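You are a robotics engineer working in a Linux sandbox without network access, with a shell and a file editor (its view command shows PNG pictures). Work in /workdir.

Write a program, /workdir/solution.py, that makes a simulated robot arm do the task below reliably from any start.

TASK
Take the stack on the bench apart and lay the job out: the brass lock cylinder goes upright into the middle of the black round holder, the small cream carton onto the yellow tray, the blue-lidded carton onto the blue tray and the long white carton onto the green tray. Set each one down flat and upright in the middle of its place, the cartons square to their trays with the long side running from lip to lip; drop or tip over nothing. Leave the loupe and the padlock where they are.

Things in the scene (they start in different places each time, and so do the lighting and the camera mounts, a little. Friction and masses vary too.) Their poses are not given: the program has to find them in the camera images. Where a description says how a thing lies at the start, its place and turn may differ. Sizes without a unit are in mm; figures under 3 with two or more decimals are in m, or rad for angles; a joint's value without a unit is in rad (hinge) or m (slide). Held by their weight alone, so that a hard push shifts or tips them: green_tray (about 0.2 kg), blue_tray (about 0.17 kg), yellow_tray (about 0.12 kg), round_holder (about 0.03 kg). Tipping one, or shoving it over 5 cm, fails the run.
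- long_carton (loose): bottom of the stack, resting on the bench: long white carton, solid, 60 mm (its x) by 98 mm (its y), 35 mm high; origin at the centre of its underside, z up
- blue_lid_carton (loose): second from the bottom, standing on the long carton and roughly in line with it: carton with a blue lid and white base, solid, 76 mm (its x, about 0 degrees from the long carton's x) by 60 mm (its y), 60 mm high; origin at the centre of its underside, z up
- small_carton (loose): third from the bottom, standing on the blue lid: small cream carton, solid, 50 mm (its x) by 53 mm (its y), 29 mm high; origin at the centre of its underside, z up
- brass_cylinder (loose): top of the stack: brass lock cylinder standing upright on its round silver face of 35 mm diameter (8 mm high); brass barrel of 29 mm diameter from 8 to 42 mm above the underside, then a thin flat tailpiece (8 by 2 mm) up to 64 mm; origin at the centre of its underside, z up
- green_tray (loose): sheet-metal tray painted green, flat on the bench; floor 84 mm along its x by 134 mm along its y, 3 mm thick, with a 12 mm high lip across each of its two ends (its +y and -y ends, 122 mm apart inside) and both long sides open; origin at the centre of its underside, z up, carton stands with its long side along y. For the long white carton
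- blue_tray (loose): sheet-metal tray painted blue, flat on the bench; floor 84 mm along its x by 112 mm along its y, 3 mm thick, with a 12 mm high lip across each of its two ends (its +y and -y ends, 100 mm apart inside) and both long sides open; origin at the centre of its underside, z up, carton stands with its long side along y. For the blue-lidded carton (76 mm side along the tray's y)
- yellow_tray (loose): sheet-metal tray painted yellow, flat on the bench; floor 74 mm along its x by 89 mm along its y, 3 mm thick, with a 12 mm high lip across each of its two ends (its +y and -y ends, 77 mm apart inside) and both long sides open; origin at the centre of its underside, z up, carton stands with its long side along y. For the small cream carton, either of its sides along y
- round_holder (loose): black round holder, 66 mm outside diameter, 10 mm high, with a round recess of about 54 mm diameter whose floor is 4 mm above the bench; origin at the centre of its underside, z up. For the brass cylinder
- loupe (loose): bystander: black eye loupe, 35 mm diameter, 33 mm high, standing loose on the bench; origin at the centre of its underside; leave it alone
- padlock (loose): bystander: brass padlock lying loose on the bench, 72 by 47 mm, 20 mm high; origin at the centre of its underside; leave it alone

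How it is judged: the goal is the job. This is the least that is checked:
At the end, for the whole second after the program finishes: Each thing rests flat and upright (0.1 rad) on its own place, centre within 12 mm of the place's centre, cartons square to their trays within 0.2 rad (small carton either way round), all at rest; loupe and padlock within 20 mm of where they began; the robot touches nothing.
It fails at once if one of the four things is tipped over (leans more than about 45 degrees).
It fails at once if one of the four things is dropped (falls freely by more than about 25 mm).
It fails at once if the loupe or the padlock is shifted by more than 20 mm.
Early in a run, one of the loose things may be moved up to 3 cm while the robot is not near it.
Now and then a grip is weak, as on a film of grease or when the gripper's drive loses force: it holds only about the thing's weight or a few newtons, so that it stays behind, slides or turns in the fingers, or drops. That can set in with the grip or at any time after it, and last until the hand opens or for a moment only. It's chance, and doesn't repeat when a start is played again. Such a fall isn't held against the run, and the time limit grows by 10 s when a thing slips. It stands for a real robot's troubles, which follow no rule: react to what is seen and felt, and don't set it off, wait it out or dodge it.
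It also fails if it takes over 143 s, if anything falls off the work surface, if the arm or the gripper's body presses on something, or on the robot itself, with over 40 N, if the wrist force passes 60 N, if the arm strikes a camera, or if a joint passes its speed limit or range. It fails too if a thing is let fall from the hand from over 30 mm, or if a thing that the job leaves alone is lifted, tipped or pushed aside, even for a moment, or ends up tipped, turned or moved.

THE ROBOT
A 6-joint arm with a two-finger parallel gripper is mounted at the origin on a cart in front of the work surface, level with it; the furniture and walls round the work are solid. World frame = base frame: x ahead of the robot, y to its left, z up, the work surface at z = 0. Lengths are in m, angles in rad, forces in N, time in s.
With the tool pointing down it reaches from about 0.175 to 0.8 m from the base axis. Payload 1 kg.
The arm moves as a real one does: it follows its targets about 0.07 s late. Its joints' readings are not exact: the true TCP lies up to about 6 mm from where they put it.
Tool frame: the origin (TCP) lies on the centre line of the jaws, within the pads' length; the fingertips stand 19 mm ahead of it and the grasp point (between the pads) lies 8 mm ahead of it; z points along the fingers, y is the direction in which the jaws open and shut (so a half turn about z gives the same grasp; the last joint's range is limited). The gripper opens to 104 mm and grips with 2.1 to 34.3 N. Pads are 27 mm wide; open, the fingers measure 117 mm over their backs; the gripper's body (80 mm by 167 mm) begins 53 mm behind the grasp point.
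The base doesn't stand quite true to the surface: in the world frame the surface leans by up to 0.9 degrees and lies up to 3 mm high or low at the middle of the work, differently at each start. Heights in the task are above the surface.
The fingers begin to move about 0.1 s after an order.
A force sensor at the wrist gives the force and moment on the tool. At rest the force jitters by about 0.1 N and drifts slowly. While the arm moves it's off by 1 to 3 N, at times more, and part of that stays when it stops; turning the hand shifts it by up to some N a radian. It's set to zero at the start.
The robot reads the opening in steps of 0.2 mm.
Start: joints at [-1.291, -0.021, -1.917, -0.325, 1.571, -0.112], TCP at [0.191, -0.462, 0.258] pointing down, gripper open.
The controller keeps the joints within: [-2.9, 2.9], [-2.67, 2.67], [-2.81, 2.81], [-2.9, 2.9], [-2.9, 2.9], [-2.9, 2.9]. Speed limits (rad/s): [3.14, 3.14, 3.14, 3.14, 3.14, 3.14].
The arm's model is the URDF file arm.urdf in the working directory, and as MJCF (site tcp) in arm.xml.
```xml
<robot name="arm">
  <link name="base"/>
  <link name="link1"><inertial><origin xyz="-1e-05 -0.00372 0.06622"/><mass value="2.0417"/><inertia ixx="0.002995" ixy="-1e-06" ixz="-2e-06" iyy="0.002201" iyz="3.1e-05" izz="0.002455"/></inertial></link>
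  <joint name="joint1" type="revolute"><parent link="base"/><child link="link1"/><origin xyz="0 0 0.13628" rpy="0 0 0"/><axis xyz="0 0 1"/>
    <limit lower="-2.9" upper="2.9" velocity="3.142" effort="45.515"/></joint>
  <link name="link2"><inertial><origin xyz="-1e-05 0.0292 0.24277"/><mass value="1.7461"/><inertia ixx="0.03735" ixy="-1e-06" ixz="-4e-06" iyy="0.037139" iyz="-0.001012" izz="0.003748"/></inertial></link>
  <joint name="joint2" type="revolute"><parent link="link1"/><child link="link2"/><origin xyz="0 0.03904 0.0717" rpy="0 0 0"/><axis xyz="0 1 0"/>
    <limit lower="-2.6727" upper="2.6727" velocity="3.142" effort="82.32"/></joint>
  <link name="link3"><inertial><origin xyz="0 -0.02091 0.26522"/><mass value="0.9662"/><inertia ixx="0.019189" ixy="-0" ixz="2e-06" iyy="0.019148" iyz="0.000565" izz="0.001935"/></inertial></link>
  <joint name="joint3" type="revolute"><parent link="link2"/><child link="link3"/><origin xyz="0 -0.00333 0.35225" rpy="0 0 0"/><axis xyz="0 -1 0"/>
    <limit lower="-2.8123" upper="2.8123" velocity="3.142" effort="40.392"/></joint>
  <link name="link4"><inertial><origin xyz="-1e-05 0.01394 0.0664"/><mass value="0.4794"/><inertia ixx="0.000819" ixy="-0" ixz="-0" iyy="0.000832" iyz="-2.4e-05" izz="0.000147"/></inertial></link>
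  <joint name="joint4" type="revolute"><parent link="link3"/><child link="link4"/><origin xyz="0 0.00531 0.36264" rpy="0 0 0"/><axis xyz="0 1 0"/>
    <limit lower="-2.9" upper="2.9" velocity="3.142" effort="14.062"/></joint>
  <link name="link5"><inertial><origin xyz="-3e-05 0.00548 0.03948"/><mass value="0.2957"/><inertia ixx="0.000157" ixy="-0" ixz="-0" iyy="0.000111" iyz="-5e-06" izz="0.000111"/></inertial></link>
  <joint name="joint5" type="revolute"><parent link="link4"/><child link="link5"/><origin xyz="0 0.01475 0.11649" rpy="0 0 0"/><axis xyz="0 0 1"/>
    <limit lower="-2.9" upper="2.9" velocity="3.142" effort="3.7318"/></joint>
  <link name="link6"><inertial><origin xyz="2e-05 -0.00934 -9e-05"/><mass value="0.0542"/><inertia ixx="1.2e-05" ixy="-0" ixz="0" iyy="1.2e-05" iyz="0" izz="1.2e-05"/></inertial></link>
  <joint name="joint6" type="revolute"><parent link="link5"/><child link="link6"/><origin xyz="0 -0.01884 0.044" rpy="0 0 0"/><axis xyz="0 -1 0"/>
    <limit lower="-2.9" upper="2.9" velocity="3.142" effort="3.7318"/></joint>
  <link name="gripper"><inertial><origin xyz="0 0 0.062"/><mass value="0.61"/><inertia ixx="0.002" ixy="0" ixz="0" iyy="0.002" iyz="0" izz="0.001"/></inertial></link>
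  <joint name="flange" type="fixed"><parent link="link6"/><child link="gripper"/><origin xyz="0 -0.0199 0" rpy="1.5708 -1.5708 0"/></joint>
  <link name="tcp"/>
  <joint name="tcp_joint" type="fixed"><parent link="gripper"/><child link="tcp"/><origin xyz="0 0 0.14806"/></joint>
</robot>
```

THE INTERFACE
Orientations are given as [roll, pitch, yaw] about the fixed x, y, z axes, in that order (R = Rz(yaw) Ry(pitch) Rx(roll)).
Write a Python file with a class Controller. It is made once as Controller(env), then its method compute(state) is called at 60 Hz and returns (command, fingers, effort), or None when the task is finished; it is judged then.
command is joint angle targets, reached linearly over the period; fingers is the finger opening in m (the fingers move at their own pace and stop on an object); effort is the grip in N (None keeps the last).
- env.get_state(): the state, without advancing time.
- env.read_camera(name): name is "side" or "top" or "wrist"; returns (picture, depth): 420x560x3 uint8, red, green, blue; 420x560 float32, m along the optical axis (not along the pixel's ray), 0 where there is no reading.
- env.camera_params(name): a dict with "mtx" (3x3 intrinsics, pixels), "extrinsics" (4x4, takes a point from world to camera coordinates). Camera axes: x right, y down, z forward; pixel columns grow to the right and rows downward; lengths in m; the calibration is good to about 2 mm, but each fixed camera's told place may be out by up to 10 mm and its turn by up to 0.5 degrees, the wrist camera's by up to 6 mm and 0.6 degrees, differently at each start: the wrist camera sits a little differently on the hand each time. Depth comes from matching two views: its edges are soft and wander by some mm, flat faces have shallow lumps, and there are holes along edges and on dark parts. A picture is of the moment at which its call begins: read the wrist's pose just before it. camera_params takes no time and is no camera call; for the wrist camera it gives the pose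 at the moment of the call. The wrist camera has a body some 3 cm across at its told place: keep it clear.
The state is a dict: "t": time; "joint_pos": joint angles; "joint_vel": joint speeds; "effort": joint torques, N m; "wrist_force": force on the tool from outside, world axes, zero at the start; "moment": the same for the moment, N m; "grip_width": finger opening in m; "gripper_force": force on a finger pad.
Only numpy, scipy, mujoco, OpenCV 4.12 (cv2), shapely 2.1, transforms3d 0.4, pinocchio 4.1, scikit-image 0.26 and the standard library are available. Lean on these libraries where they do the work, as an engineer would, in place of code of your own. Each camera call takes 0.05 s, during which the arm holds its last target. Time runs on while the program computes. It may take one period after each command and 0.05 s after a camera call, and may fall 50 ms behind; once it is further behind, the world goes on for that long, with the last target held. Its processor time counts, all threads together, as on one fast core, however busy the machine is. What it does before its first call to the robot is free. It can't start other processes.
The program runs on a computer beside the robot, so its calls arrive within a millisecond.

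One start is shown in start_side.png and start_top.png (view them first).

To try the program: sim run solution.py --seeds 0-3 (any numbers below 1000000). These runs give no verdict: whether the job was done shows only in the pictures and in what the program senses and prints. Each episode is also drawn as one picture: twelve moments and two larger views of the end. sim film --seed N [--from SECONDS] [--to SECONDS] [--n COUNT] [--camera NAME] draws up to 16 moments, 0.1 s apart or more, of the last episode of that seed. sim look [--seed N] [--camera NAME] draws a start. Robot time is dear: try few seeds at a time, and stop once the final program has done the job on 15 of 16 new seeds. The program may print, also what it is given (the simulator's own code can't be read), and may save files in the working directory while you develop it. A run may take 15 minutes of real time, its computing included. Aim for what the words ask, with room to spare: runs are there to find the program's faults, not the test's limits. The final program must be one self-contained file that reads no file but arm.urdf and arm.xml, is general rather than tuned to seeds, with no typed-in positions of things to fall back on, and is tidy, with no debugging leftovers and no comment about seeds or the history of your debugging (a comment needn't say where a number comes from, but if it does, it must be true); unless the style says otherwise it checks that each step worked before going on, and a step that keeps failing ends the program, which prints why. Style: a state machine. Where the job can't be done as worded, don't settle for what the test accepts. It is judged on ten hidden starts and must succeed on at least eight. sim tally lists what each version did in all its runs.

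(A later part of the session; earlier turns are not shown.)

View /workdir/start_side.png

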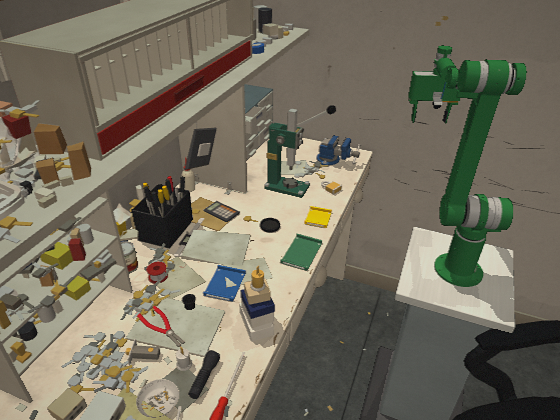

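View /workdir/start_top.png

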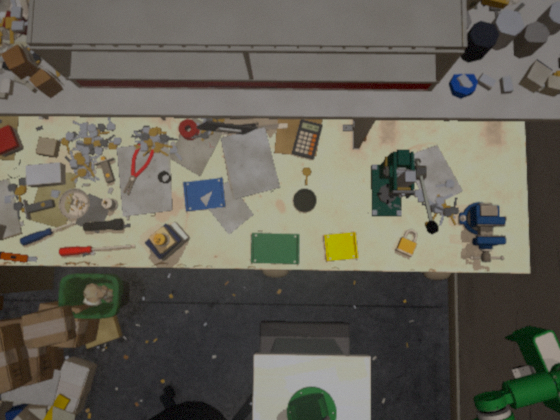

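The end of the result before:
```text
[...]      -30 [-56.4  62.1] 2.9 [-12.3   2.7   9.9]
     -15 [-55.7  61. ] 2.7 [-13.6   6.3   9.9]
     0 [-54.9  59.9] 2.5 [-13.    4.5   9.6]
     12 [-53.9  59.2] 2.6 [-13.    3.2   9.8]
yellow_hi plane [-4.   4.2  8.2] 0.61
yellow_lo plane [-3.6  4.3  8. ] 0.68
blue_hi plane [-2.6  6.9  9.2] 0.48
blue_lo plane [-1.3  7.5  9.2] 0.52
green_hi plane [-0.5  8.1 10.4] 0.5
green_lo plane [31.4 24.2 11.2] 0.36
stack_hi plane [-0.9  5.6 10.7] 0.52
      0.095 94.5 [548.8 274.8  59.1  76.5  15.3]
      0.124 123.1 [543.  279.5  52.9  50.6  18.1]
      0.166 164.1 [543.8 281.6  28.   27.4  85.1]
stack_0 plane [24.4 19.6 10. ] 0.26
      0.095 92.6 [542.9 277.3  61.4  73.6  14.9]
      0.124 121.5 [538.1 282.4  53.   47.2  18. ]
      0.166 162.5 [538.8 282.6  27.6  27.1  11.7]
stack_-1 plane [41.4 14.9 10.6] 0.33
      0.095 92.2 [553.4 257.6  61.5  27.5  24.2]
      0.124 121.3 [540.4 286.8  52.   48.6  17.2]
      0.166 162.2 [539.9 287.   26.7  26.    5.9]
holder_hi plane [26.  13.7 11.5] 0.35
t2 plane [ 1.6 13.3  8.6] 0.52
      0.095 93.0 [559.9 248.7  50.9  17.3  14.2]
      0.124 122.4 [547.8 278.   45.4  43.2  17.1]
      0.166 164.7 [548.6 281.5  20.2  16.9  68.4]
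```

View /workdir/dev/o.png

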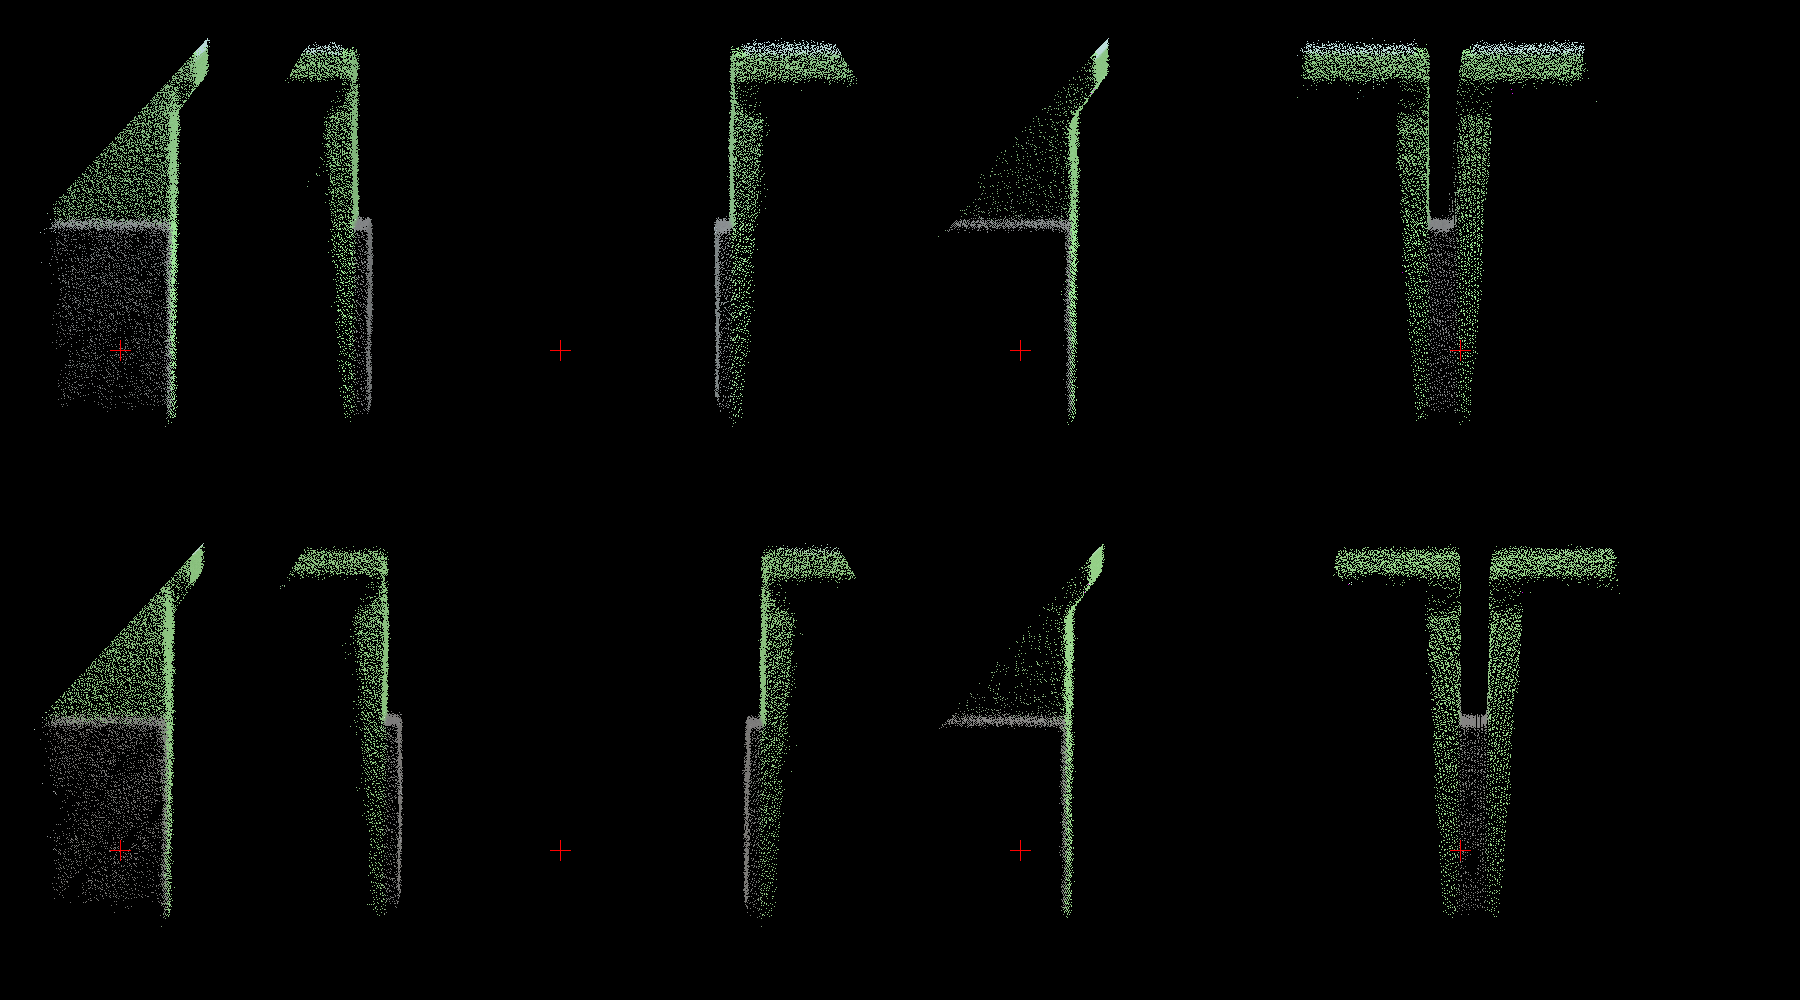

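```bash
cd /workdir; cat > solution.py <<'E'
"""Take the stack on the bench apart and set each thing down on its own place.

The fixed cameras give a rough layout and the obstacles. The wrist camera,
calibrated against the fingers, makes every measurement that a grasp or a
set-down relies on. `Controller` is the state machine.

A hand pose is the array [x, y, z, yaw, pitch] of the TCP: yaw is the heading of
the tool's x axis (the camera's side), pitch a turn about the jaws' axis.
"""
from collections import Counter
from dataclasses import dataclass
from enum import Enum, auto

import cv2
import mujoco
import numpy as np
from scipy import ndimage
from scipy.spatial import cKDTree
from scipy.spatial.transform import Rotation

cv2.setNumThreads(1)

RATE = 60

# The hand
FULL_OPENING = 0.104
FINGERTIP = 0.019           # ahead of the TCP
PAD_HALF_WIDTH = 0.0135
FINGER_THICKNESS = 0.008
GRIP_FORCE = 30.0
MAX_TWIST = 2.6             # yaw away from the arm's heading that joint 6 allows
# Boxes about the TCP: centre x, centre y, half x, half y, bottom, top
HAND_BOXES = [(0.0, 0.0, 0.040, 0.084, 0.045, 0.150),    # body
              (0.08, 0.0, 0.022, 0.022, 0.108, 0.150),   # camera
              (0.0, 0.0, 0.040, 0.040, 0.150, 0.230)]    # wrist

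# Motion
READY_POSE = np.array([0.30, -0.08, 0.27, 0.0, 0.0])     # folded in, short of the bench
FREE_SPEED, CARRY_SPEED, NEAR_SPEED, TOUCH_SPEED = 0.35, 0.20, 0.10, 0.012
TURN_RADIUS = 0.17          # a turn of 1 rad takes as long as a move of this length
CARRY_HEIGHT = 0.048        # of a load's underside: clears the loupe
TEST_LIFT = 0.014
CRASH_FORCE, BUMP_FORCE, TOUCH_FORCE = 25.0, 9.0, 2.5

# Vision
REACH = 0.76
CART_FRONT = 0.35           # at the start the whole robot is behind this x
TALL = 0.21                 # anything higher than this is furniture
LOW = 0.022                 # places are lower than this
SEARCH_RADIUS = 0.06

# Checks
MAX_OFFSET, MAX_SKEW, MAX_LEAN = 0.006, 0.10, 0.07
MAX_SLIDE, MAX_SWING = 0.004, 0.10
MAX_FAILURES = 4


@dataclass(frozen=True)
class Place:
    name: str
    size: tuple             # across, and from lip to lip
    floor: float
    rim: float
    hue: tuple = None       # OpenCV hue range of the paint; None is black
    saturation: int = 0     # least saturation of the paint in the top camera
    round: bool = False


@dataclass(frozen=True)
class Item:
    name: str
    width: float            # of the top face; the jaws close across it
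    length: float
    top: float              # height of the top face
    tip_heights: tuple      # where the fingertips may be, above the underside
    symmetry: int           # equivalent headings in a full turn
    place: Place
    round: bool = False
    blue_top: bool = False


JOB = (
    Item("brass cylinder", 0.029, 0.029, 0.042, (0.013,), 12,
         Place("round holder", (0.066, 0.066), 0.004, 0.010, round=True), round=True),
    Item("small carton", 0.0515, 0.0515, 0.029, (0.007, 0.014), 4,
         Place("yellow tray", (0.074, 0.089), 0.003, 0.012, (16, 38), 180)),
    Item("blue-lidded carton", 0.060, 0.076, 0.060, (0.018, 0.030), 2,
         Place("blue tray", (0.084, 0.112), 0.003, 0.012, (96, 120), 100), blue_top=True),
    Item("long carton", 0.060, 0.098, 0.035, (0.007, 0.016), 2,
         Place("green tray", (0.084, 0.134), 0.003, 0.012, (52, 90), 70)),
)


@dataclass
class Sighting:
    """Centre of an item's underside or of a place's floor, and its long side's heading."""
    xy: np.ndarray
    z: float = 0.0
    yaw: float = 0.0
    lean: float = 0.0


@dataclass
class Hold:
    """Centre of the held item's underside in the tool frame, and its turn in the jaws."""
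    x: float
    z: float
    pitch: float


# ---------------------------------------------------------------- geometry

def wrap(angle, period):
    return (angle + period / 2) % period - period / 2


def heading(yaw):
    return np.array([np.cos(yaw), np.sin(yaw)])


def along_across(offset, yaw):
    """Components of horizontal offsets along and across a heading."""
    c, s = np.cos(yaw), np.sin(yaw)
    return c * offset[..., 0] + s * offset[..., 1], c * offset[..., 1] - s * offset[..., 0]


def tool_rotation(yaw, pitch):
    return Rotation.from_euler("ZXY", [yaw, np.pi, pitch]).as_matrix()


def raised(pose, height):
    return pose + [0, 0, height, 0, 0]


def reachable_yaws(xy, yaw, symmetry):
    """The headings equivalent to `yaw` that the last joint can give at `xy`."""
    bearing = np.arctan2(xy[1], xy[0])
    twists = wrap(yaw - bearing + np.arange(symmetry) * 2 * np.pi / symmetry, 2 * np.pi)
    return bearing + twists[np.abs(twists) < MAX_TWIST]


def fit_plane(xy, z, tolerances):
    """Slopes and offset of z over xy, leaving out outliers at each tolerance in turn."""
    design = np.column_stack([xy, np.ones(len(z))])
    plane = np.zeros(design.shape[1])
    plane[-1] = np.median(z)
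    for tolerance in tolerances:
        near = np.abs(design @ plane - z) < tolerance
        if near.sum() > 10:
            plane = np.linalg.lstsq(design[near], z[near], rcond=None)[0]
    return plane


def timed_path(waypoints, speed):
    """One pose per control period along the waypoints, with ends and corners eased."""
    waypoints = np.asarray(waypoints)
    steps = np.diff(waypoints, axis=0)
    lengths = np.maximum(np.linalg.norm(steps[:, :3], axis=1),
                         TURN_RADIUS * np.abs(steps[:, 3:]).max(axis=1))
    ticks = np.r_[0, np.cumsum(lengths + 1e-9)] / speed * RATE
    ease = 1.5 + 14 * speed
    samples = np.arange(-3 * ease, ticks[-1] + 3 * ease + 2)
    path = np.column_stack([np.interp(samples, ticks, column) for column in waypoints.T])
    return ndimage.gaussian_filter1d(path, ease, axis=0, mode="nearest", truncate=3)


class Arm:
    """Forward and inverse kinematics."""

    def __init__(self):
        self.model = mujoco.MjModel.from_xml_path("arm.xml")
        self.data = mujoco.MjData(self.model)
        self.tcp = self.model.site("tcp").id

    def frame(self, joints):
        self.data.qpos[:] = joints
        mujoco.mj_kinematics(self.model, self.data)
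        return (self.data.site_xpos[self.tcp].copy(),
                self.data.site_xmat[self.tcp].reshape(3, 3).copy())

    def solve(self, pose, joints):
        """The joint angles near `joints` that give `pose`, or None."""
        goal = tool_rotation(*pose[3:])
        jacobian = np.zeros((6, 6))
        limits = self.model.jnt_range[:, 1] - 0.03
        for _ in range(12):
            position, rotation = self.frame(joints)
            error = np.r_[pose[:3] - position, Rotation.from_matrix(goal @ rotation.T).as_rotvec()]
            if np.abs(error).max() < 2e-5:
                return joints if np.all(np.abs(joints) < limits) else None
            mujoco.mj_comPos(self.model, self.data)
            mujoco.mj_jacSite(self.model, self.data, jacobian[:3], jacobian[3:], self.tcp)
            joints = joints + np.linalg.lstsq(jacobian, error, rcond=1e-3)[0]
        return None


# ------------------------------------------------------------------ vision

@dataclass
class View:
    """A picture with a world point for each pixel."""
    rgb: np.ndarray
    points: np.ndarray      # holes take the depth of the nearest reading
    measured: np.ndarray    # the pixel has a reading of its own
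    smooth: np.ndarray      # the pixel is not on a jump in depth


def take_view(env, camera):
    params = env.camera_params(camera)
    rgb, depth = env.read_camera(camera)
    measured = depth > 0
    nearest = ndimage.distance_transform_edt(~measured, return_distances=False, return_indices=True)
    depth = depth[tuple(nearest)]
    jump = cv2.morphologyEx(depth, cv2.MORPH_GRADIENT, np.ones((3, 3), np.uint8))
    rows, columns = np.indices(depth.shape)
    to_world = np.linalg.inv(params["extrinsics"])
    projection = to_world[:3, :3] @ np.linalg.inv(params["mtx"])
    points = cv2.transform(np.dstack([columns * depth, rows * depth, depth]),
                           np.column_stack([projection, to_world[:3, 3]]))
    return View(rgb, points, measured, jump < 0.03 * depth)


def level(view):
    """Make a fixed camera's heights count from the bench top as that camera sees it."""
    x, y, z = np.moveaxis(view.points, -1, 0)
    bench = view.points[(x > CART_FRONT) & (np.hypot(x, y) < REACH) & (np.abs(z) < 0.04)]
    plane = fit_plane(bench[:, :2], bench[:, 2], (0.02, 0.01, 0.006, 0.004, 0.003))
    z -= plane[0] * x + plane[1] * y + plane[2]
    return view


class HeightMap:
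    """Height and colour of the highest point in each cell of a grid, indexed [x, y]."""

    def __init__(self, view, pixels, centre, half_size, cell):
        self.cell = cell
        self.corner = np.asarray(centre) - half_size
        self.shape = tuple(np.broadcast_to(np.round(2 * np.asarray(half_size) / cell), 2).astype(int))
        self.xy = self.corner + (np.dstack(np.indices(self.shape)) + 0.5) * cell
        points, colours = view.points[pixels], view.rgb[pixels]
        index = np.floor((points[:, :2] - self.corner) / cell).astype(int)
        order = np.flatnonzero(np.all((index >= 0) & (index < self.shape), axis=1))
        order = order[np.argsort(points[order, 2])]
        source = np.full(self.shape, -1)
        source[tuple(index[order].T)] = order
        gap, nearest = ndimage.distance_transform_edt(source < 0, return_indices=True)
        source = source[tuple(nearest)]
        self.z, self.rgb = points[source, 2], colours[source]
        self.hit, self.known = gap == 0, gap < 1.5

    def bench_height(self):
        heights = self.z[self.hit & (np.abs(self.z) < 0.025)]
        return np.percentile(heights, 20) if len(heights) else 0.0


def finger_offset(points):
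    """Error of the wrist camera's told place, from the open fingers' points in the tool frame."""
    blades = points[np.abs(points[:, 2] + 0.01) < 0.02]
    if len(blades) < 500:
        return None
    edge_loss = 0.0015      # the outermost pixels of the tips have no usable depth
    offset = np.array([np.percentile(blades[:, 0], 90) - PAD_HALF_WIDTH,
                       np.percentile(blades[:, 1], [1, 99]).mean(),
                       np.percentile(points[:, 2], 99.8) + edge_loss - FINGERTIP])
    return offset if np.abs(offset).max() < 0.012 else None


def paint_mask(grid, place, cells, vividness):
    """Those of `cells` that have the place's colour."""
    hue, saturation, value = cv2.split(cv2.cvtColor(grid.rgb, cv2.COLOR_RGB2HSV))
    if place.hue is None:
        return cells & (value < 0.45 * np.percentile(value[cells], 85))
    return (cells & (hue >= place.hue[0]) & (hue <= place.hue[1])
            & (saturation > vividness * place.saturation))


def place_regions(place, offsets, yaw):
    """Masks of a place's whole area, its lips or rim, and a band round it."""
    if place.round:
        outside = to_rim = np.linalg.norm(offsets, axis=-1) - place.size[0] / 2
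    else:
        along, across = along_across(offsets, yaw)
        to_rim = np.abs(along) - place.size[1] / 2
        outside = np.maximum(to_rim, np.abs(across) - place.size[0] / 2)
    area = outside <= 0
    return area, area & (to_rim > -0.006), ~area & (outside < 0.007)


def match_place(grid, place, paint, ridge, allowed, yaws):
    """The centre and yaw at which the place best explains the paint and the ridges."""
    half = int((np.hypot(*place.size) / 2 + 0.01) / grid.cell)
    offsets = np.dstack(np.mgrid[-half:half + 1, -half:half + 1]) * grid.cell

    def correlate(image, template):
        return cv2.filter2D(np.float32(image), -1, np.float32(template), borderType=cv2.BORDER_CONSTANT)

    def best_at(yaw):
        area, rim, band = place_regions(place, offsets, yaw)
        score = (correlate(paint, 1.0 * area - band) + correlate(ridge, rim))[allowed]
        return score.max(), grid.xy[allowed][score.argmax()], yaw

    return max(map(best_at, [0.0] if place.round else yaws), key=lambda match: match[0])[1:]


def spot_place(grid, place):
    """Rough sighting of a place in the top camera's map, or None."""
    flat = grid.known & (np.abs(ndimage.median_filter(grid.z, 7)) < 0.012)
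    paint = paint_mask(grid, place, flat, 1.0)
    allowed = flat & (np.linalg.norm(grid.xy, axis=-1) < REACH)
    xy, yaw = match_place(grid, place, paint, paint, allowed, np.radians(np.arange(0, 180, 6)))
    area, _, _ = place_regions(place, grid.xy - xy, yaw)
    return Sighting(xy, place.floor, yaw) if paint[area].mean() > 0.04 else None


def spot_stack(grid):
    """Rough sighting of the top thing of the stack in the top camera's map, or None."""
    height = sum(item.top for item in JOB)
    labels, count = ndimage.label(ndimage.binary_opening(grid.known & (grid.z > 0.07), iterations=2))
    found = []
    for label in range(1, count + 1):
        blob = labels == label
        crown = blob & (grid.z > height - 0.02)
        misfit = abs(np.log(blob.sum() * grid.cell ** 2 / (JOB[2].width * JOB[2].length)))
        if crown.sum() > 15 and grid.z[blob].max() < TALL and misfit < 0.8:
            found.append((misfit, grid.xy[crown].mean(axis=0)))
    found = [entry for entry in found if np.linalg.norm(entry[1]) < REACH]
    return Sighting(min(found, key=lambda entry: entry[0])[1], height - JOB[0].top) if found else None


def measure_place(view, place, guess):
    """Sighting of a place in a wrist view, or None. One lip, or an arc of the rim, is enough."""
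    grid = HeightMap(view, view.smooth, guess.xy, 0.13, 0.001)
    bench = grid.bench_height()
    low = grid.known & ~ndimage.binary_dilation(grid.hit & (grid.z > bench + LOW), iterations=3)
    low &= grid.z > bench - 0.008
    if low.sum() < 2000:
        return None
    relief = np.where(low, grid.z, bench + place.floor)
    ridge = low & (ndimage.white_tophat(ndimage.uniform_filter(relief, 3), 15) > 0.003)
    paint = paint_mask(grid, place, low, 0.55)
    evidence = 6.0 * ridge - 2.0 * low
    allowed = np.linalg.norm(grid.xy - guess.xy, axis=-1) < SEARCH_RADIUS
    yaw = guess.yaw
    for turns in (np.arange(-30, 31, 5), np.arange(-3, 3.1, 0.75)):
        xy, yaw = match_place(grid, place, paint, evidence, allowed, yaw + np.radians(turns))
    _, rim, _ = place_regions(place, grid.xy - xy, yaw)
    seen = rim & ridge & ndimage.binary_dilation(paint, iterations=4)
    if seen.sum() < max(0.2 * rim.sum(), 0.4 * (rim & low).sum()):
        return None
    return Sighting(xy, np.percentile(grid.z[seen], 60) - place.rim + place.floor, yaw)


def upward_faces(grid):
    """The raised, roughly level faces in a map, each as (cells, plane)."""
    slope = ndimage.gaussian_gradient_magnitude(grid.z, 1.2) / grid.cell
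    high = grid.known & (grid.z > grid.bench_height() + LOW)
    patches, _ = ndimage.label(high & (slope < 0.5))
    for label in np.flatnonzero(np.bincount(patches.ravel())[1:] > 80) + 1:
        face = patch = patches == label
        for _ in range(2):
            plane = fit_plane(grid.xy[face], grid.z[face], (0.01, 0.003, 0.0015))
            on_plane = high & (np.abs(grid.xy @ plane[:2] + plane[2] - grid.z) < 0.003)
            face = ndimage.binary_propagation(patch & on_plane, mask=on_plane)
            if not face.any():
                break
        face = ndimage.binary_opening(face) & grid.hit
        if face.sum() > 150:
            yield face, plane


def measure_item(view, item, near, half_size):
    """Sighting of an upright item, known by its top face, in a wrist view; or None."""
    grid = HeightMap(view, view.smooth, near, half_size, 0.001)
    bench = grid.bench_height()
    best, least_misfit = None, 0.007
    for face, plane in upward_faces(grid):
        centre, sides, angle = cv2.minAreaRect(np.float32(grid.xy[face]))
        misfit = np.abs(np.sort(sides) - [item.width, item.length]).max()
        normal = np.r_[-plane[:2], 1] / np.linalg.norm(np.r_[plane[:2], 1])
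        underside = np.r_[centre, plane @ np.r_[centre, 1]] - item.top * normal
        _, green, blue = np.median(grid.rgb[face], axis=0)
        if misfit < least_misfit and underside[2] > bench - 0.006 and (blue > 1.1 * green or not item.blue_top):
            yaw = np.radians(angle + (90 if sides[1] > sides[0] else 0))
            best, least_misfit = Sighting(underside[:2], underside[2], yaw, np.arccos(normal[2])), misfit
    return best


def measure_hold(points, item):
    """How the item sits in the jaws, from wrist camera points in the tool frame; or None."""
    x, y, z = points.T
    lane = (np.abs(y) < item.width / 2 - 0.004) & (z > -0.04) & (z < FINGERTIP + 0.025)
    middle = lane & (np.hypot(x, y) < min(item.length / 2 - 0.003, 0.025))
    if middle.sum() < 300:
        return None
    slope, top = fit_plane(x[middle], z[middle], (0.004, 0.003, 0.002, 0.001, 0.001))
    face = lane & (np.abs(slope * x + top - z) < 0.002) & (np.abs(x) < item.length / 2 + 0.025)
    if top > FINGERTIP or face.sum() < 300:
        return None
    pitch = -np.arctan(slope)
    edge = np.percentile(x[face & (np.abs(y) < item.width / 4)], 99.5)
    centre = edge - item.length / 2 * np.cos(pitch)
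    return Hold(centre + item.top * np.sin(pitch), top + slope * centre + item.top * np.cos(pitch), pitch)


# ---------------------------------------------------------------- planning

def finger_boxes(opening):
    half = FINGER_THICKNESS / 2
    return [(0.0, side * (opening / 2 + half), PAD_HALF_WIDTH, half, -FINGERTIP, 0.045) for side in (-1, 1)]


def side_gaps(points, poses, boxes):
    """For each box, the horizontal distances [pose, point] from it to the points."""
    along, across = along_across(points[None, :, :2] - poses[:, None, :2], poses[:, 3:4])
    return [np.maximum(np.abs(along - x) - half_x, np.abs(across - y) - half_y)
            for x, y, half_x, half_y, _, _ in boxes]


def points_near(points, poses, radius):
    distance, _ = cKDTree(poses[:, :2]).query(points[:, :2], distance_upper_bound=radius)
    return points[np.isfinite(distance)]


class Scene:
    """The obstacles: a height field of what is on the bench and a cloud of the furniture."""

    CENTRE, HALF_SIZE, CELL = (CART_FRONT + 0.24, 0.0), (0.24, 0.76), 0.004

    def __init__(self, top, side):
        self.grid = self.height_field(top)
        self.heights = np.where(self.grid.known, self.grid.z, 0.0)
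        cloud = np.vstack([view.points[view.measured] for view in (top, side)])
        cloud = cloud[(cloud[:, 0] > CART_FRONT) & (np.hypot(cloud[:, 0], cloud[:, 1]) < REACH + 0.15)
                      & (cloud[:, 2] > TALL) & (cloud[:, 2] < 0.55)]
        voxels, counts = np.unique(np.round(cloud / 0.012), axis=0, return_counts=True)
        self.furniture = voxels[counts > 1] * 0.012

    def height_field(self, view):
        return HeightMap(view, view.smooth & (view.points[..., 2] < TALL), self.CENTRE, self.HALF_SIZE, self.CELL)

    def update(self, view):
        grid = self.height_field(view)
        self.heights[grid.hit] = grid.z[grid.hit]

    def footprint(self, item, at, margin):
        along, across = along_across(self.grid.xy - at.xy, at.yaw)
        return (np.abs(along) < item.length / 2 + margin) & (np.abs(across) < item.width / 2 + margin)

    def remove(self, item, at):
        cells = self.footprint(item, at, 0.008 + item.top * np.sin(at.lean))
        self.heights[cells] = np.minimum(self.heights[cells], at.z)

    def columns(self, poses, above):
        cells = self.heights > above
        return points_near(np.column_stack([self.grid.xy[cells], self.heights[cells]]), poses, 0.16)

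    def safe_heights(self, poses, boxes, margin, headroom):
        """Lowest TCP height at each pose that keeps the boxes over all within `margin` of them."""
        points = self.columns(poses, LOW)
        return np.max([np.where(gap < margin, points[:, 2], 0).max(axis=1, initial=0) + headroom - box[4]
                       for box, gap in zip(boxes, side_gaps(points, poses, boxes))], axis=0)

    def bench_clearance(self, pose, boxes):
        """Least distance from the boxes to the things on the bench."""
        points = self.columns(pose[None], pose[2] + min(box[4] for box in boxes) - 0.03)
        return min(np.maximum(gap, pose[2] + box[4] - points[:, 2]).min(initial=0.03)
                   for box, gap in zip(boxes, side_gaps(points, pose[None], boxes)))

    def furniture_cost(self, poses):
        """Penalty, in metres of detour, for bringing the hand close to the furniture."""
        wanted = 0.05
        points = points_near(self.furniture, poses, 0.17)
        height = points[:, 2] - poses[:, 2:3]
        clearance = min(np.maximum(gap, np.maximum(box[4] - height, height - box[5])).min(initial=wanted)
                        for box, gap in zip(HAND_BOXES, side_gaps(points, poses, HAND_BOXES)))
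        return 4.0 * (1 - clearance / wanted) ** 2

    def route(self, start, goal, boxes, margin, floor, lanes):
        """Waypoints to `goal`: straight or by one of the lanes (x values), and low where it can be."""
        share = np.linspace(0, 1, 41)
        straight = start + share[:, None] * (goal - start)
        bulge = np.sin(np.pi / 2 * np.minimum(1, 3 * np.minimum(share, 1 - share)))
        options = []
        for lane in (None, *lanes):
            poses = straight.copy()
            if lane is not None:
                poses[:, 0] += bulge * (lane - poses[:, 0])
            needed = np.maximum(self.safe_heights(poses, boxes, margin, 0.018), floor)
            run = np.r_[0, np.cumsum(np.linalg.norm(np.diff(poses, axis=0) * [1, 1, 0, 0.1, 0], axis=1))]
            ramps = (needed - 2.0 * np.abs(run[:, None] - run)).max(axis=1)
            poses[:, 2] = np.maximum(ramps, min(start[2], goal[2]))
            waypoints = np.vstack([start, poses, goal])
            length = np.linalg.norm(np.diff(waypoints[:, :3], axis=0), axis=1).sum()
            overflight = np.diff(run) @ (needed[1:] > floor + 0.002)
            options.append((length + 2 * overflight + self.furniture_cost(poses[2:-2]), waypoints))
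        return min(options, key=lambda option: option[0])[1]

    def look_pose(self, target, distance, yaws, present_yaw):
        """A safe pose, `distance` or more over the point `target`, that has it in the wrist's view."""
        poses = np.array([[*(target[:2] - 0.025 * heading(yaw)), target[2] + distance, yaw, 0] for yaw in yaws])
        safe = self.safe_heights(poses, HAND_BOXES + finger_boxes(FULL_OPENING), 0.055, 0.025)
        poses[:, 2] = np.maximum(poses[:, 2], safe)
        return min(poses, key=lambda pose: self.furniture_cost(pose[None]) + pose[2]
                   + 0.05 * abs(pose[3] - present_yaw))

    def stances(self, item, at, tip_height, play):
        """(cost, pose) for each way the open hand fits round the item standing at `at`."""
        options = []
        for yaw in reachable_yaws(at.xy, at.yaw, item.symmetry):
            pose = np.array([*at.xy, at.z + tip_height + FINGERTIP, yaw, 0])
            fingers = self.bench_clearance(pose, finger_boxes(item.width + play))
            body = self.bench_clearance(pose, HAND_BOXES)
            if fingers > 0 and body > 0:
                cost = (max(0, 1 - fingers / 0.004) + 2 * max(0, 1 - body / 0.02) ** 2
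                        + self.furniture_cost(np.array([pose, raised(pose, 0.06)])))
                options.append((cost, pose))
        return options

    def plan_grasp(self, item, at, place_at, present_yaw):
        """(grasp pose, opening) of the roomiest grasp that also fits at the place, or None."""
        options = []
        for tip_height in item.tip_heights:
            set_downs = self.stances(item, place_at, tip_height, 0.014)
            for play in (0.024, 0.012):
                for pick_cost, pick in self.stances(item, at, tip_height, play):
                    for place_cost, place in set_downs:
                        turning = abs(pick[3] - present_yaw) + abs(place[3] - pick[3])
                        cost = pick_cost + place_cost + 0.05 * turning + 20 * tip_height - 20 * play
                        options.append((cost, pick, item.width + play))
        return min(options, key=lambda option: option[0])[1:] if options else None


# ----------------------------------------------------------- state machine

class State(Enum):
    SURVEY = auto()         # calibrate the wrist camera, find the rough layout
    FIND_PLACE = auto()     # measure the present item's place with the empty hand
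    FIND_ITEM = auto()      # measure the item
    GRASP = auto()
    LIFT = auto()           # lift a little and see that the item came along
    CARRY = auto()
    ALIGN = auto()          # measure the place again, and the item in the hand
    SET_DOWN = auto()
    RELEASE = auto()
    VERIFY = auto()         # see that the item stands centred and square
    RECOVER = auto()        # let go and back off for a new try
    DONE = auto()
    FAILED = auto()


class Abort(Exception):
    """A fault after which the arm must not move on."""


class Controller:
    """Each state is a generator that yields once per period and returns the next state."""

    def __init__(self, env):
        self.env = env
        self.arm = Arm()
        self.sensed = None
        self.joints = None                  # commanded, like the pose and the opening
        self.pose = None
        self.opening = FULL_OPENING
        self.camera_error = np.zeros(3)
        self.scene = None
        self.places = {}                    # latest sighting of each place
        self.remaining = list(JOB)
        self.item_at = None                 # where the present item is thought to stand
        self.hold = None
        self.held_width = None
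        self.failures = Counter()
        self.machine = self.run()

    def compute(self, state):
        self.sensed = state
        try:
            next(self.machine)
        except StopIteration:
            return None
        return self.joints, self.opening, GRIP_FORCE

    def run(self):
        self.joints = np.array(self.sensed["joint_pos"])
        position, rotation = self.arm.frame(self.joints)
        self.pose = np.r_[position, np.arctan2(rotation[1, 0], rotation[0, 0]), 0]
        handlers = {State.SURVEY: self.survey, State.FIND_PLACE: self.find_place,
                    State.FIND_ITEM: self.find_item, State.GRASP: self.grasp,
                    State.LIFT: self.lift, State.CARRY: self.carry, State.ALIGN: self.align,
                    State.SET_DOWN: self.set_down, State.RELEASE: self.release,
                    State.VERIFY: self.verify, State.RECOVER: self.recover}
        state = State.SURVEY
        while state in handlers:
            try:
                state = yield from handlers[state]()
            except Abort as fault:
                self.report(f"stopping: {fault}")
                state = State.FAILED
        self.report("job done" if state is State.DONE else "job NOT done")

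    @property
    def item(self):
        return self.remaining[0]

    @property
    def place_at(self):
        return self.places[self.item.place]

    def report(self, text):
        print(f"[{self.sensed['t']:6.1f} s] {text}")

    def retry(self, state, reason):
        """Go to `state` after a failed step, unless that step keeps failing."""
        self.failures[self.item, reason] += 1
        if self.failures[self.item, reason] >= MAX_FAILURES:
            self.report(f"giving up on the {self.item.name}: {reason}, {MAX_FAILURES} times")
            return State.FAILED
        self.report(f"{self.item.name}: {reason}; trying again")
        return state

    # States

    def survey(self):
        yield from self.wait(0.1)
        self.camera_error = np.zeros(3)
        view, local = self.wrist_view()
        fingers = ndimage.binary_closing(view.measured & (local[..., 2] < 0.04))
        error = finger_offset(local[ndimage.binary_erosion(fingers, iterations=2) & view.measured])
        if error is None:
            return self.retry(State.SURVEY, "the wrist camera does not show the fingers")
        self.camera_error = error
        top, side = level(take_view(self.env, "top")), level(take_view(self.env, "side"))
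        grid = HeightMap(top, top.points[..., 2] < 0.4, Scene.CENTRE, Scene.HALF_SIZE, 0.003)
        self.item_at = spot_stack(grid)
        if self.item_at is None:
            return self.retry(State.SURVEY, "the stack is not in the top view")
        for item in JOB:
            self.places[item.place] = spot_place(grid, item.place)
            if self.places[item.place] is None:
                return self.retry(State.SURVEY, f"the {item.place.name} is not in the top view")
        self.scene = Scene(top, side)
        yield from self.move([READY_POSE], FREE_SPEED)
        return State.FIND_PLACE

    def find_place(self):
        place, guess = self.item.place, self.place_at
        for distance in (0.14, 0.20):
            view = yield from self.look_at(guess, 0, distance, 12 if place.round else 2)
            for turn in (0, np.pi / 2):
                seen = measure_place(view, place, Sighting(guess.xy, guess.z, guess.yaw + turn))
                if seen:
                    self.places[place] = seen
                    return State.FIND_ITEM
        return self.retry(State.FIND_PLACE, f"the {place.name} is not where it was")

    def find_item(self):
        item = self.item
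        for distance, half_size, symmetry in ((0.09, 0.11, max(item.symmetry, 4)), (0.19, 0.22, 12)):
            view = yield from self.look_at(self.item_at, item.top, distance, symmetry)
            seen = measure_item(view, item, self.item_at.xy, half_size)
            if seen:
                well_in_view = np.linalg.norm(seen.xy - self.item_at.xy) < 0.04
                self.item_at = seen
                return State.GRASP if well_in_view else self.retry(State.FIND_ITEM, "it has moved")
        self.item_at.xy = self.item_at.xy + 0.06 * heading(self.pose[3])
        return self.retry(State.FIND_ITEM, "it is not to be seen standing upright")

    def grasp(self):
        item = self.item
        self.scene.remove(item, self.item_at)
        plan = self.scene.plan_grasp(item, self.item_at, self.place_at, self.pose[3])
        if plan is None:
            return self.retry(State.FIND_ITEM, "there is no room for the hand")
        pose, self.opening = plan
        yield from self.move([raised(pose, item.top + 0.025)], CARRY_SPEED)
        if not (yield from self.move([pose], NEAR_SPEED, self.force_guard(BUMP_FORCE))):
            return self.retry(State.RECOVER, "the fingers met something on the way down")
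        yield from self.set_fingers(0.0)
        self.held_width = self.sensed["grip_width"]
        if abs(self.held_width - item.width) > 0.007:
            return self.retry(State.RECOVER, "the jaws did not close on it squarely")
        if self.grip_is_weak():
            return self.retry(State.RECOVER, "the grip is weak")
        return State.LIFT

    def lift(self):
        before = self.look_at_hold()[1]
        if before is None:
            return self.retry(State.RECOVER, "it is not between the fingers")
        yield from self.move([raised(self.pose, TEST_LIFT)], NEAR_SPEED / 2)
        yield from self.wait(0.15)
        self.hold = self.look_at_hold()[1]
        slide = self.hold.z - before.z if self.hold else TEST_LIFT
        if slide < MAX_SLIDE and abs(self.hold.pitch - before.pitch) < MAX_SWING and not self.grip_is_weak():
            return State.CARRY
        gap = np.clip(TEST_LIFT - slide, 0, TEST_LIFT)
        yield from self.move([raised(self.pose, -gap)], 2 * TOUCH_SPEED, self.force_guard(2 * TOUCH_FORCE))
        return self.retry(State.RECOVER, "it slipped on lifting")

    def carry(self):
        item, place_at = self.item, self.place_at
        goal = self.set_down_pose()
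        if goal is None:
            raise Abort(f"there is no room for the hand at the {item.place.name}")
        # Stop a little short, so that the camera sees the nearer lip past the load.
        goal[:2] -= (0.072 - item.place.size[1] / 2) * heading(goal[3])
        goal[4] = 0
        load = (self.hold.x, 0.0, item.length / 2 + 0.003, item.width / 2 + FINGER_THICKNESS, -self.hold.z, 0.045)
        boxes = HAND_BOXES + [load]
        floor = place_at.z - item.place.floor + CARRY_HEIGHT + self.hold.z
        goal[2] = max(floor, self.scene.safe_heights(goal[None], boxes, 0.012, 0.018)[0])
        nearest = min(self.pose[0], goal[0], *(seen.xy[0] for seen in self.places.values()))
        route = self.scene.route(self.pose, goal, boxes, 0.022, floor, nearest + np.arange(5) * 0.045)
        if not (yield from self.move(route, CARRY_SPEED, self.load_is_lost)):
            return self.lost_load()
        return State.ALIGN

    def align(self):
        for shift in (0.0, -0.025, 0.05):
            if shift:
                aside = raised(self.pose, 0.03) + np.r_[shift * heading(self.pose[3]), 0, 0, 0]
                aside[2] = max(aside[2], self.scene.safe_heights(aside[None], HAND_BOXES, 0.02, 0.018)[0])
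                yield from self.move([raised(self.pose, aside[2] - self.pose[2]), aside], NEAR_SPEED)
            yield from self.wait(0.15)
            view, self.hold = self.look_at_hold()
            if self.hold is None or self.load_is_lost():
                return self.lost_load()
            seen = measure_place(view, self.item.place, self.place_at)
            if seen:
                self.places[self.item.place] = seen
                return State.SET_DOWN
        return self.retry(State.CARRY, f"the {self.item.place.name} is not under the hand")

    def set_down(self):
        pose = self.set_down_pose()
        if pose is None:
            raise Abort(f"there is no room for the hand at the {self.item.place.name}")
        if abs(pose[3] - self.pose[3]) > 0.6:
            return self.retry(State.CARRY, "its place needs another turn of the hand")
        above = raised(pose, self.pose[2] - pose[2])
        bumped = self.force_guard(BUMP_FORCE)
        arrived = yield from self.move([above, raised(pose, 0.006)], NEAR_SPEED,
                                       lambda: bumped() or self.load_is_lost())
        if self.load_is_lost():
            return self.lost_load()
        if arrived:
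            yield from self.wait(0.15)
            if (yield from self.move([raised(pose, -0.005)], TOUCH_SPEED, self.force_guard(TOUCH_FORCE))):
                # A weak grip lets the floor push the item up between the fingers unfelt.
                before, self.hold = self.hold, self.look_at_hold()[1]
                if self.hold and self.hold.z > before.z - 0.002:
                    return self.retry(State.CARRY, "it did not touch down")
        return State.RELEASE

    def release(self):
        yield from self.let_go()
        return State.VERIFY

    def verify(self):
        item = self.item
        self.item_at = Sighting(self.place_at.xy, self.place_at.z, self.pose[3])
        view = yield from self.look_at(self.item_at, item.top, 0.10, item.symmetry)
        seen = measure_item(view, item, self.place_at.xy, 0.11)
        if seen is None:
            return self.retry(State.FIND_ITEM, "it is not standing on its place")
        place_at = measure_place(view, item.place, self.place_at)
        if place_at is None:
            return self.retry(State.VERIFY, f"the {item.place.name} cannot be made out under it")
        self.item_at, self.places[item.place] = seen, place_at
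        offset = np.linalg.norm(seen.xy - place_at.xy)
        skew = 0.0 if item.round else abs(wrap(seen.yaw - place_at.yaw, 2 * np.pi / item.symmetry))
        self.report(f"{item.name} on the {item.place.name}: {offset * 1000:.1f} mm off centre, "
                    f"{skew:.2f} rad off square, leaning {seen.lean:.2f} rad")
        if offset > MAX_OFFSET or skew > MAX_SKEW or seen.lean > MAX_LEAN:
            return self.retry(State.GRASP, "it does not stand well")
        self.remaining.pop(0)
        if not self.remaining:
            return State.DONE
        self.item_at = self.next_in_stack()
        return State.FIND_PLACE

    def recover(self):
        yield from self.let_go()
        return State.FIND_ITEM

    # Steps shared by the states

    def next_in_stack(self):
        return Sighting(self.stack_xy, sum(item.top for item in self.remaining[1:]), self.pose[3])

    def lost_load(self):
        self.item_at = Sighting(self.pose[:2].copy(), self.place_at.z, self.pose[3])
        return self.retry(State.RECOVER, "it slipped out of the hand")

    def set_down_pose(self):
        """The hand pose that stands the held item level in the middle of its place, or None."""
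        place_at, hold = self.place_at, self.hold
        options = self.scene.stances(self.item, place_at, hold.z - FINGERTIP + 0.002, 0.014)
        if not options:
            return None
        yaw = min(options, key=lambda option: option[0] + 0.1 * abs(option[1][3] - self.pose[3]))[1][3]
        pitch = -np.clip(hold.pitch, -0.45, 0.45) if abs(hold.pitch) > MAX_LEAN else 0.0
        position = np.r_[place_at.xy, place_at.z] - tool_rotation(yaw, pitch) @ [hold.x, 0, hold.z]
        return np.r_[position, yaw, pitch]

    def let_go(self):
        yield from self.set_fingers(max(self.opening, max(self.item.width, self.sensed["grip_width"]) + 0.012))
        if self.sensed["grip_width"] < self.opening - 0.005:
            raise Abort("the fingers do not open")
        yield from self.move([raised(self.pose, self.item.top + 0.02)], 1.5 * NEAR_SPEED)

    def look_at(self, sighting, height, distance, symmetry):
        """Bring the empty hand over a thing and return the wrist camera's view."""
        self.opening = FULL_OPENING
        yaws = reachable_yaws(sighting.xy, sighting.yaw, symmetry)
        goal = self.scene.look_pose(np.r_[sighting.xy, sighting.z + height], distance, yaws, self.pose[3])
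        span = (0.0, 0.0, PAD_HALF_WIDTH, FULL_OPENING / 2 + FINGER_THICKNESS, -FINGERTIP, 0.045)
        lanes = min(self.pose[0], goal[0]) - np.array([0.0, 0.05, 0.10])
        route = self.scene.route(self.pose, goal, HAND_BOXES + [span], 0.04, min(self.pose[2], goal[2]),
                                 lanes[lanes > 0.25])
        yield from self.move(route, FREE_SPEED)
        yield from self.wait(0.25)
        view = self.wrist_view()[0]
        self.scene.update(view)
        return view

    def look_at_hold(self):
        view, local = self.wrist_view()
        return view, measure_hold(local[view.measured], self.item)

    def wrist_view(self):
        """The calibrated wrist view, less the hand itself, and its points in the tool frame."""
        position, rotation = self.arm.frame(self.env.get_state()["joint_pos"])
        view = take_view(self.env, "wrist")
        view.points -= rotation @ self.camera_error
        local = cv2.transform(view.points, np.column_stack([rotation.T, -rotation.T @ position]))
        view.smooth &= ~ndimage.binary_dilation(local[..., 2] < FINGERTIP + 0.008, iterations=4)
        return view, local

    def grip_is_weak(self):
        return self.sensed["gripper_force"] < GRIP_FORCE / 2

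    def load_is_lost(self):
        return self.sensed["grip_width"] < self.held_width - 0.006

    def force_guard(self, limit):
        """A test for the upward force on the tool having grown by `limit` from now."""
        baseline = self.sensed["wrist_force"][2]
        return lambda: self.sensed["wrist_force"][2] - baseline > limit

    def move(self, waypoints, speed, stop=None):
        """Follow the waypoints. Returns False if `stop` ended the move early."""
        for pose in timed_path([self.pose, *waypoints], speed):
            if stop and stop():
                return False
            if np.linalg.norm(self.sensed["wrist_force"]) > CRASH_FORCE and pose[2] <= self.pose[2] - 1e-6:
                raise Abort("the hand ran into something")
            self.command(pose)
            yield
        return True

    def command(self, pose):
        joints = self.arm.solve(pose, self.joints)
        if joints is None or np.abs(joints - self.joints).max() > 2.8 / RATE:
            raise Abort("the arm cannot follow the path")
        self.pose, self.joints = pose, joints

    def set_fingers(self, opening):
        """Order an opening and wait until the fingers have come to rest."""
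        self.opening = min(opening, FULL_OPENING)
        yield from self.wait(0.2)
        for _ in range(20):
            before = self.sensed["grip_width"]
            yield from self.wait(0.1)
            if abs(self.sensed["grip_width"] - before) < 0.0005:
                break

    def wait(self, seconds):
        for _ in range(round(seconds * RATE)):
            yield
E
python3 - <<'E'
s=open('/workdir/solution.py').read()
s=s.replace("""        for item in JOB:
            self.places[item.place] = spot""","""        self.stack_xy = self.item_at.xy
        for item in JOB:
            self.places[item.place] = spot""").replace("""        self.remaining = list(JOB)
""","""        self.remaining = list(JOB)
        self.stack_xy = None
""")
open('/workdir/solution.py','w').write(s)
E
cat > dev/off.py <<'E'
import sys;sys.path.insert(0,'.')
from solution import *
import pickle,glob,time
np.set_printoptions(precision=4,suppress=True)
class Env:
    def set(s,e): s.e=e;return s
    def get_state(s): return s.e[2]
    def camera_params(s,n): return s.e[3]
    def read_camera(s,n): return s.e[4],s.e[5]
if __name__=='__main__':
 for f in sorted(glob.glob('dev/c_*')):
    log,_=pickle.load(open(f,'rb'));L={e[0]:e for e in log};env=Env();c=Controller(env)
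    t=time.time();env.set(L['w0']);view,local=c.wrist_view();print('view',time.time()-t)
    fingers = ndimage.binary_closing(view.measured & (local[..., 2] < 0.04))
    c.camera_error=finger_offset(local[ndimage.binary_erosion(fingers, iterations=2) & view.measured]);print(c.camera_error)
    t=time.time();top=level(take_view(env.set(L['t']),''));side=level(take_view(env.set(L['s']),''))
    grid = HeightMap(top, top.points[..., 2] < 0.4, Scene.CENTRE, Scene.HALF_SIZE, 0.003);st=spot_stack(grid);print(st)
    P={i.place.name:(i.place,spot_place(grid,i.place)) for i in JOB};sc=Scene(top,side);print('survey',time.time()-t,len(sc.furniture))
    F=sc.furniture;print(F[(F[:,0]<.55)&(F[:,1]>-.5)])
    for n,(p,g) in P.items():
        print(n,g)
        for k in L:
            if k.split('_')[0] in n.split():
                env.set(L[k]);v=c.wrist_view()[0];t=time.time();print('   ',k,measure_place(v,p,g),round(time.time()-t,2))
    for k in L:
        if 'stack' in k:
            env.set(L[k]);v=c.wrist_view()[0]
            for it in JOB[:2]: t=time.time();print(k,measure_item(v,it,st.xy,.11),round(time.time()-t,2))
E
python3 dev/off.py
```

```text
view 0.0576174259185791
[-0.0028 -0.0033 -0.0045]
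Sighting(xy=array([0.4926, 0.2142]), z=0.124, yaw=0.0, lean=0.0)
survey 1.354597806930542 4859
[[ 0.468 -0.252  0.276]
 [ 0.468 -0.24   0.3  ]
 [ 0.468 -0.24   0.312]
 [ 0.468 -0.228  0.312]
 [ 0.48  -0.252  0.288]
 [ 0.48  -0.252  0.3  ]
 [ 0.48  -0.252  0.312]
 [ 0.48  -0.24   0.276]
 [ 0.48  -0.24   0.3  ]
 [ 0.48  -0.24   0.312]
 [ 0.48  -0.24   0.324]
 [ 0.48  -0.228  0.3  ]
 [ 0.48  -0.228  0.312]
 [ 0.492 -0.264  0.252]
 [ 0.492 -0.264  0.288]
 [ 0.492 -0.252  0.3  ]
 [ 0.492 -0.24   0.276]
 [ 0.492 -0.24   0.288]
 [ 0.492 -0.24   0.3  ]
 [ 0.492 -0.24   0.312]
 [ 0.492 -0.228  0.3  ]
 [ 0.492 -0.228  0.312]
 [ 0.504 -0.288  0.264]
 [ 0.504 -0.24   0.264]
 [ 0.504 -0.24   0.276]
 [ 0.516 -0.264  0.264]
 [ 0.516 -0.24   0.252]
 [ 0.516 -0.24   0.264]
 [ 0.528 -0.24   0.24 ]
 [ 0.528 -0.24   0.252]
 [ 0.54  -0.276  0.24 ]
 [ 0.54  -0.24   0.228]
 [ 0.54  -0.24   0.24 ]
 [ 0.54  -0.24   0.252]]
round holder Sighting(xy=array([0.6095, 0.3065]), z=0.004, yaw=0.0, lean=0.0)
    holder_hi Sighting(xy=array([0.616, 0.297]), z=np.float64(0.00499077688928805), yaw=0.0, lean=0.0) 0.07
yellow tray Sighting(xy=array([ 0.4265, -0.0715]), z=0.003, yaw=np.float64(1.5707963267948966), lean=0.0)
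    yellow_hi Sighting(xy=array([ 0.434, -0.082]), z=np.float64(0.004996535505001663), yaw=np.float64(1.5315264186250241), lean=0.0) 0.22
    yellow_lo Sighting(xy=array([ 0.435, -0.081]), z=np.float64(0.005303750978698713), yaw=np.float64(1.5446163880149817), lean=0.0) 0.24
blue tray Sighting(xy=array([0.5285, 0.4265]), z=0.003, yaw=np.float64(1.5707963267948966), lean=0.0)
    blue_hi Sighting(xy=array([0.539, 0.417]), z=np.float64(0.004555801610177352), yaw=np.float64(1.5707963267948966), lean=0.0) 0.25
    blue_lo Sighting(xy=array([0.539, 0.417]), z=np.float64(0.00477718038853255), yaw=np.float64(1.5707963267948966), lean=0.0) 0.23
green tray Sighting(xy=array([0.5105, 0.0815]), z=0.003, yaw=np.float64(1.5707963267948966), lean=0.0)
    green_hi Sighting(xy=array([0.511, 0.053]), z=np.float64(0.004442622549654975), yaw=np.float64(1.509709802975095), lean=0.0) 0.23
stack_hi Sighting(xy=array([0.4996, 0.205 ]), z=np.float64(0.12445127355777197), yaw=np.float64(1.5707963267948966), lean=np.float64(0.015075635895407558)) 0.04
stack_hi Sighting(xy=array([0.498 , 0.2083]), z=np.float64(0.09635327955353296), yaw=np.float64(1.8157750060567805), lean=np.float64(0.009659041719826048)) 0.04
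stack_0 Sighting(xy=array([0.5014, 0.204 ]), z=np.float64(0.12438984736249271), yaw=np.float64(2.6779460949240037), lean=np.float64(0.010700220621985161)) 0.03
stack_0 Sighting(xy=array([0.4993, 0.2076]), z=np.float64(0.09642964968532508), yaw=np.float64(1.8018874032755876), lean=np.float64(0.006196438003941053)) 0.03
stack_-1 Sighting(xy=array([0.4998, 0.2025]), z=np.float64(0.12451103955451699), yaw=np.float64(1.5707963267948966), lean=np.float64(0.018341634058854354)) 0.04
stack_-1 Sighting(xy=array([0.4989, 0.2061]), z=np.float64(0.09641907512798309), yaw=np.float64(1.8399640155400228), lean=np.float64(0.007776754306872288)) 0.04
view 0.029039382934570312
[-0.0038  0.0026 -0.0049]
Sighting(xy=array([0.5502, 0.2821]), z=0.124, yaw=0.0, lean=0.0)
survey 1.2528407573699951 4759
[[ 0.468 -0.276  0.216]
 [ 0.468 -0.252  0.276]
 [ 0.468 -0.252  0.288]
 [ 0.468 -0.252  0.3  ]
 [ 0.468 -0.252  0.312]
 [ 0.468 -0.24   0.3  ]
 [ 0.468 -0.24   0.312]
 [ 0.48  -0.288  0.288]
 [ 0.48  -0.276  0.3  ]
 [ 0.48  -0.264  0.276]
 [ 0.48  -0.264  0.288]
 [ 0.48  -0.264  0.312]
 [ 0.48  -0.252  0.312]
 [ 0.48  -0.24   0.3  ]
 [ 0.48  -0.24   0.312]
 [ 0.492 -0.276  0.252]
 [ 0.492 -0.252  0.264]
 [ 0.492 -0.252  0.288]
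 [ 0.492 -0.252  0.3  ]
 [ 0.492 -0.252  0.312]
 [ 0.492 -0.24   0.3  ]
 [ 0.492 -0.24   0.312]
 [ 0.504 -0.252  0.276]
 [ 0.516 -0.252  0.264]
 [ 0.516 -0.252  0.276]
 [ 0.528 -0.252  0.252]
 [ 0.528 -0.252  0.264]
 [ 0.54  -0.252  0.252]]
round holder Sighting(xy=array([0.5075, 0.4205]), z=0.004, yaw=0.0, lean=0.0)
    holder_hi Sighting(xy=array([0.5  , 0.422]), z=np.float64(0.011622805270784116), yaw=0.0, lean=0.0) 0.06
yellow tray Sighting(xy=array([ 0.4535, -0.1015]), z=0.003, yaw=np.float64(1.361356816555577), lean=0.0)
    yellow_hi Sighting(xy=array([ 0.45, -0.1 ]), z=np.float64(0.00508378595189046), yaw=np.float64(1.361356816555577), lean=0.0) 0.22
    yellow_lo Sighting(xy=array([ 0.452, -0.1  ]), z=np.float64(0.005349694453110816), yaw=np.float64(1.361356816555577), lean=0.0) 0.23
blue tray Sighting(xy=array([0.4685, 0.0455]), z=0.003, yaw=np.float64(1.2566370614359172), lean=0.0)
    blue_hi Sighting(xy=array([0.474, 0.058]), z=np.float64(0.006279807725505983), yaw=np.float64(1.2697270308258748), lean=0.0) 0.24
    blue_lo Sighting(xy=array([0.476, 0.059]), z=np.float64(0.006852301870222036), yaw=np.float64(1.2697270308258748), lean=0.0) 0.25
green tray Sighting(xy=array([0.6095, 0.1055]), z=0.003, yaw=np.float64(1.6755160819145565), lean=0.0)
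    green_hi Sighting(xy=array([0.603, 0.107]), z=np.float64(0.007377151583941603), yaw=np.float64(1.714785990084429), lean=0.0) 0.28
    green_lo Sighting(xy=array([0.604, 0.108]), z=np.float64(0.007917127517112064), yaw=np.float64(1.714785990084429), lean=0.0) 0.27
stack_hi Sighting(xy=array([0.5411, 0.2869]), z=np.float64(0.12912994531630423), yaw=np.float64(1.5707963267948966), lean=np.float64(0.019250191699103237)) 0.05
stack_hi Sighting(xy=array([0.5406, 0.2843]), z=np.float64(0.10093085707401155), yaw=np.float64(0.32175053946722293), lean=np.float64(0.01337080978622136)) 0.04
stack_0 Sighting(xy=array([0.5435, 0.2858]), z=np.float64(0.12914741010046377), yaw=np.float64(1.5707963267948966), lean=np.float64(0.018615159031001784)) 0.04
stack_0 Sighting(xy=array([0.5434, 0.2852]), z=np.float64(0.1010693079099372), yaw=np.float64(0.3217505061777093), lean=np.float64(0.02033525593475659)) 0.04
stack_-1 Sighting(xy=array([0.5431, 0.2835]), z=np.float64(0.12907133723588715), yaw=np.float64(3.141592653589793), lean=np.float64(0.011786218684313537)) 0.04
stack_-1 Sighting(xy=array([0.5436, 0.2826]), z=np.float64(0.10089807319921063), yaw=np.float64(0.30017147778652886), lean=np.float64(0.013848829130193493)) 0.04
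```

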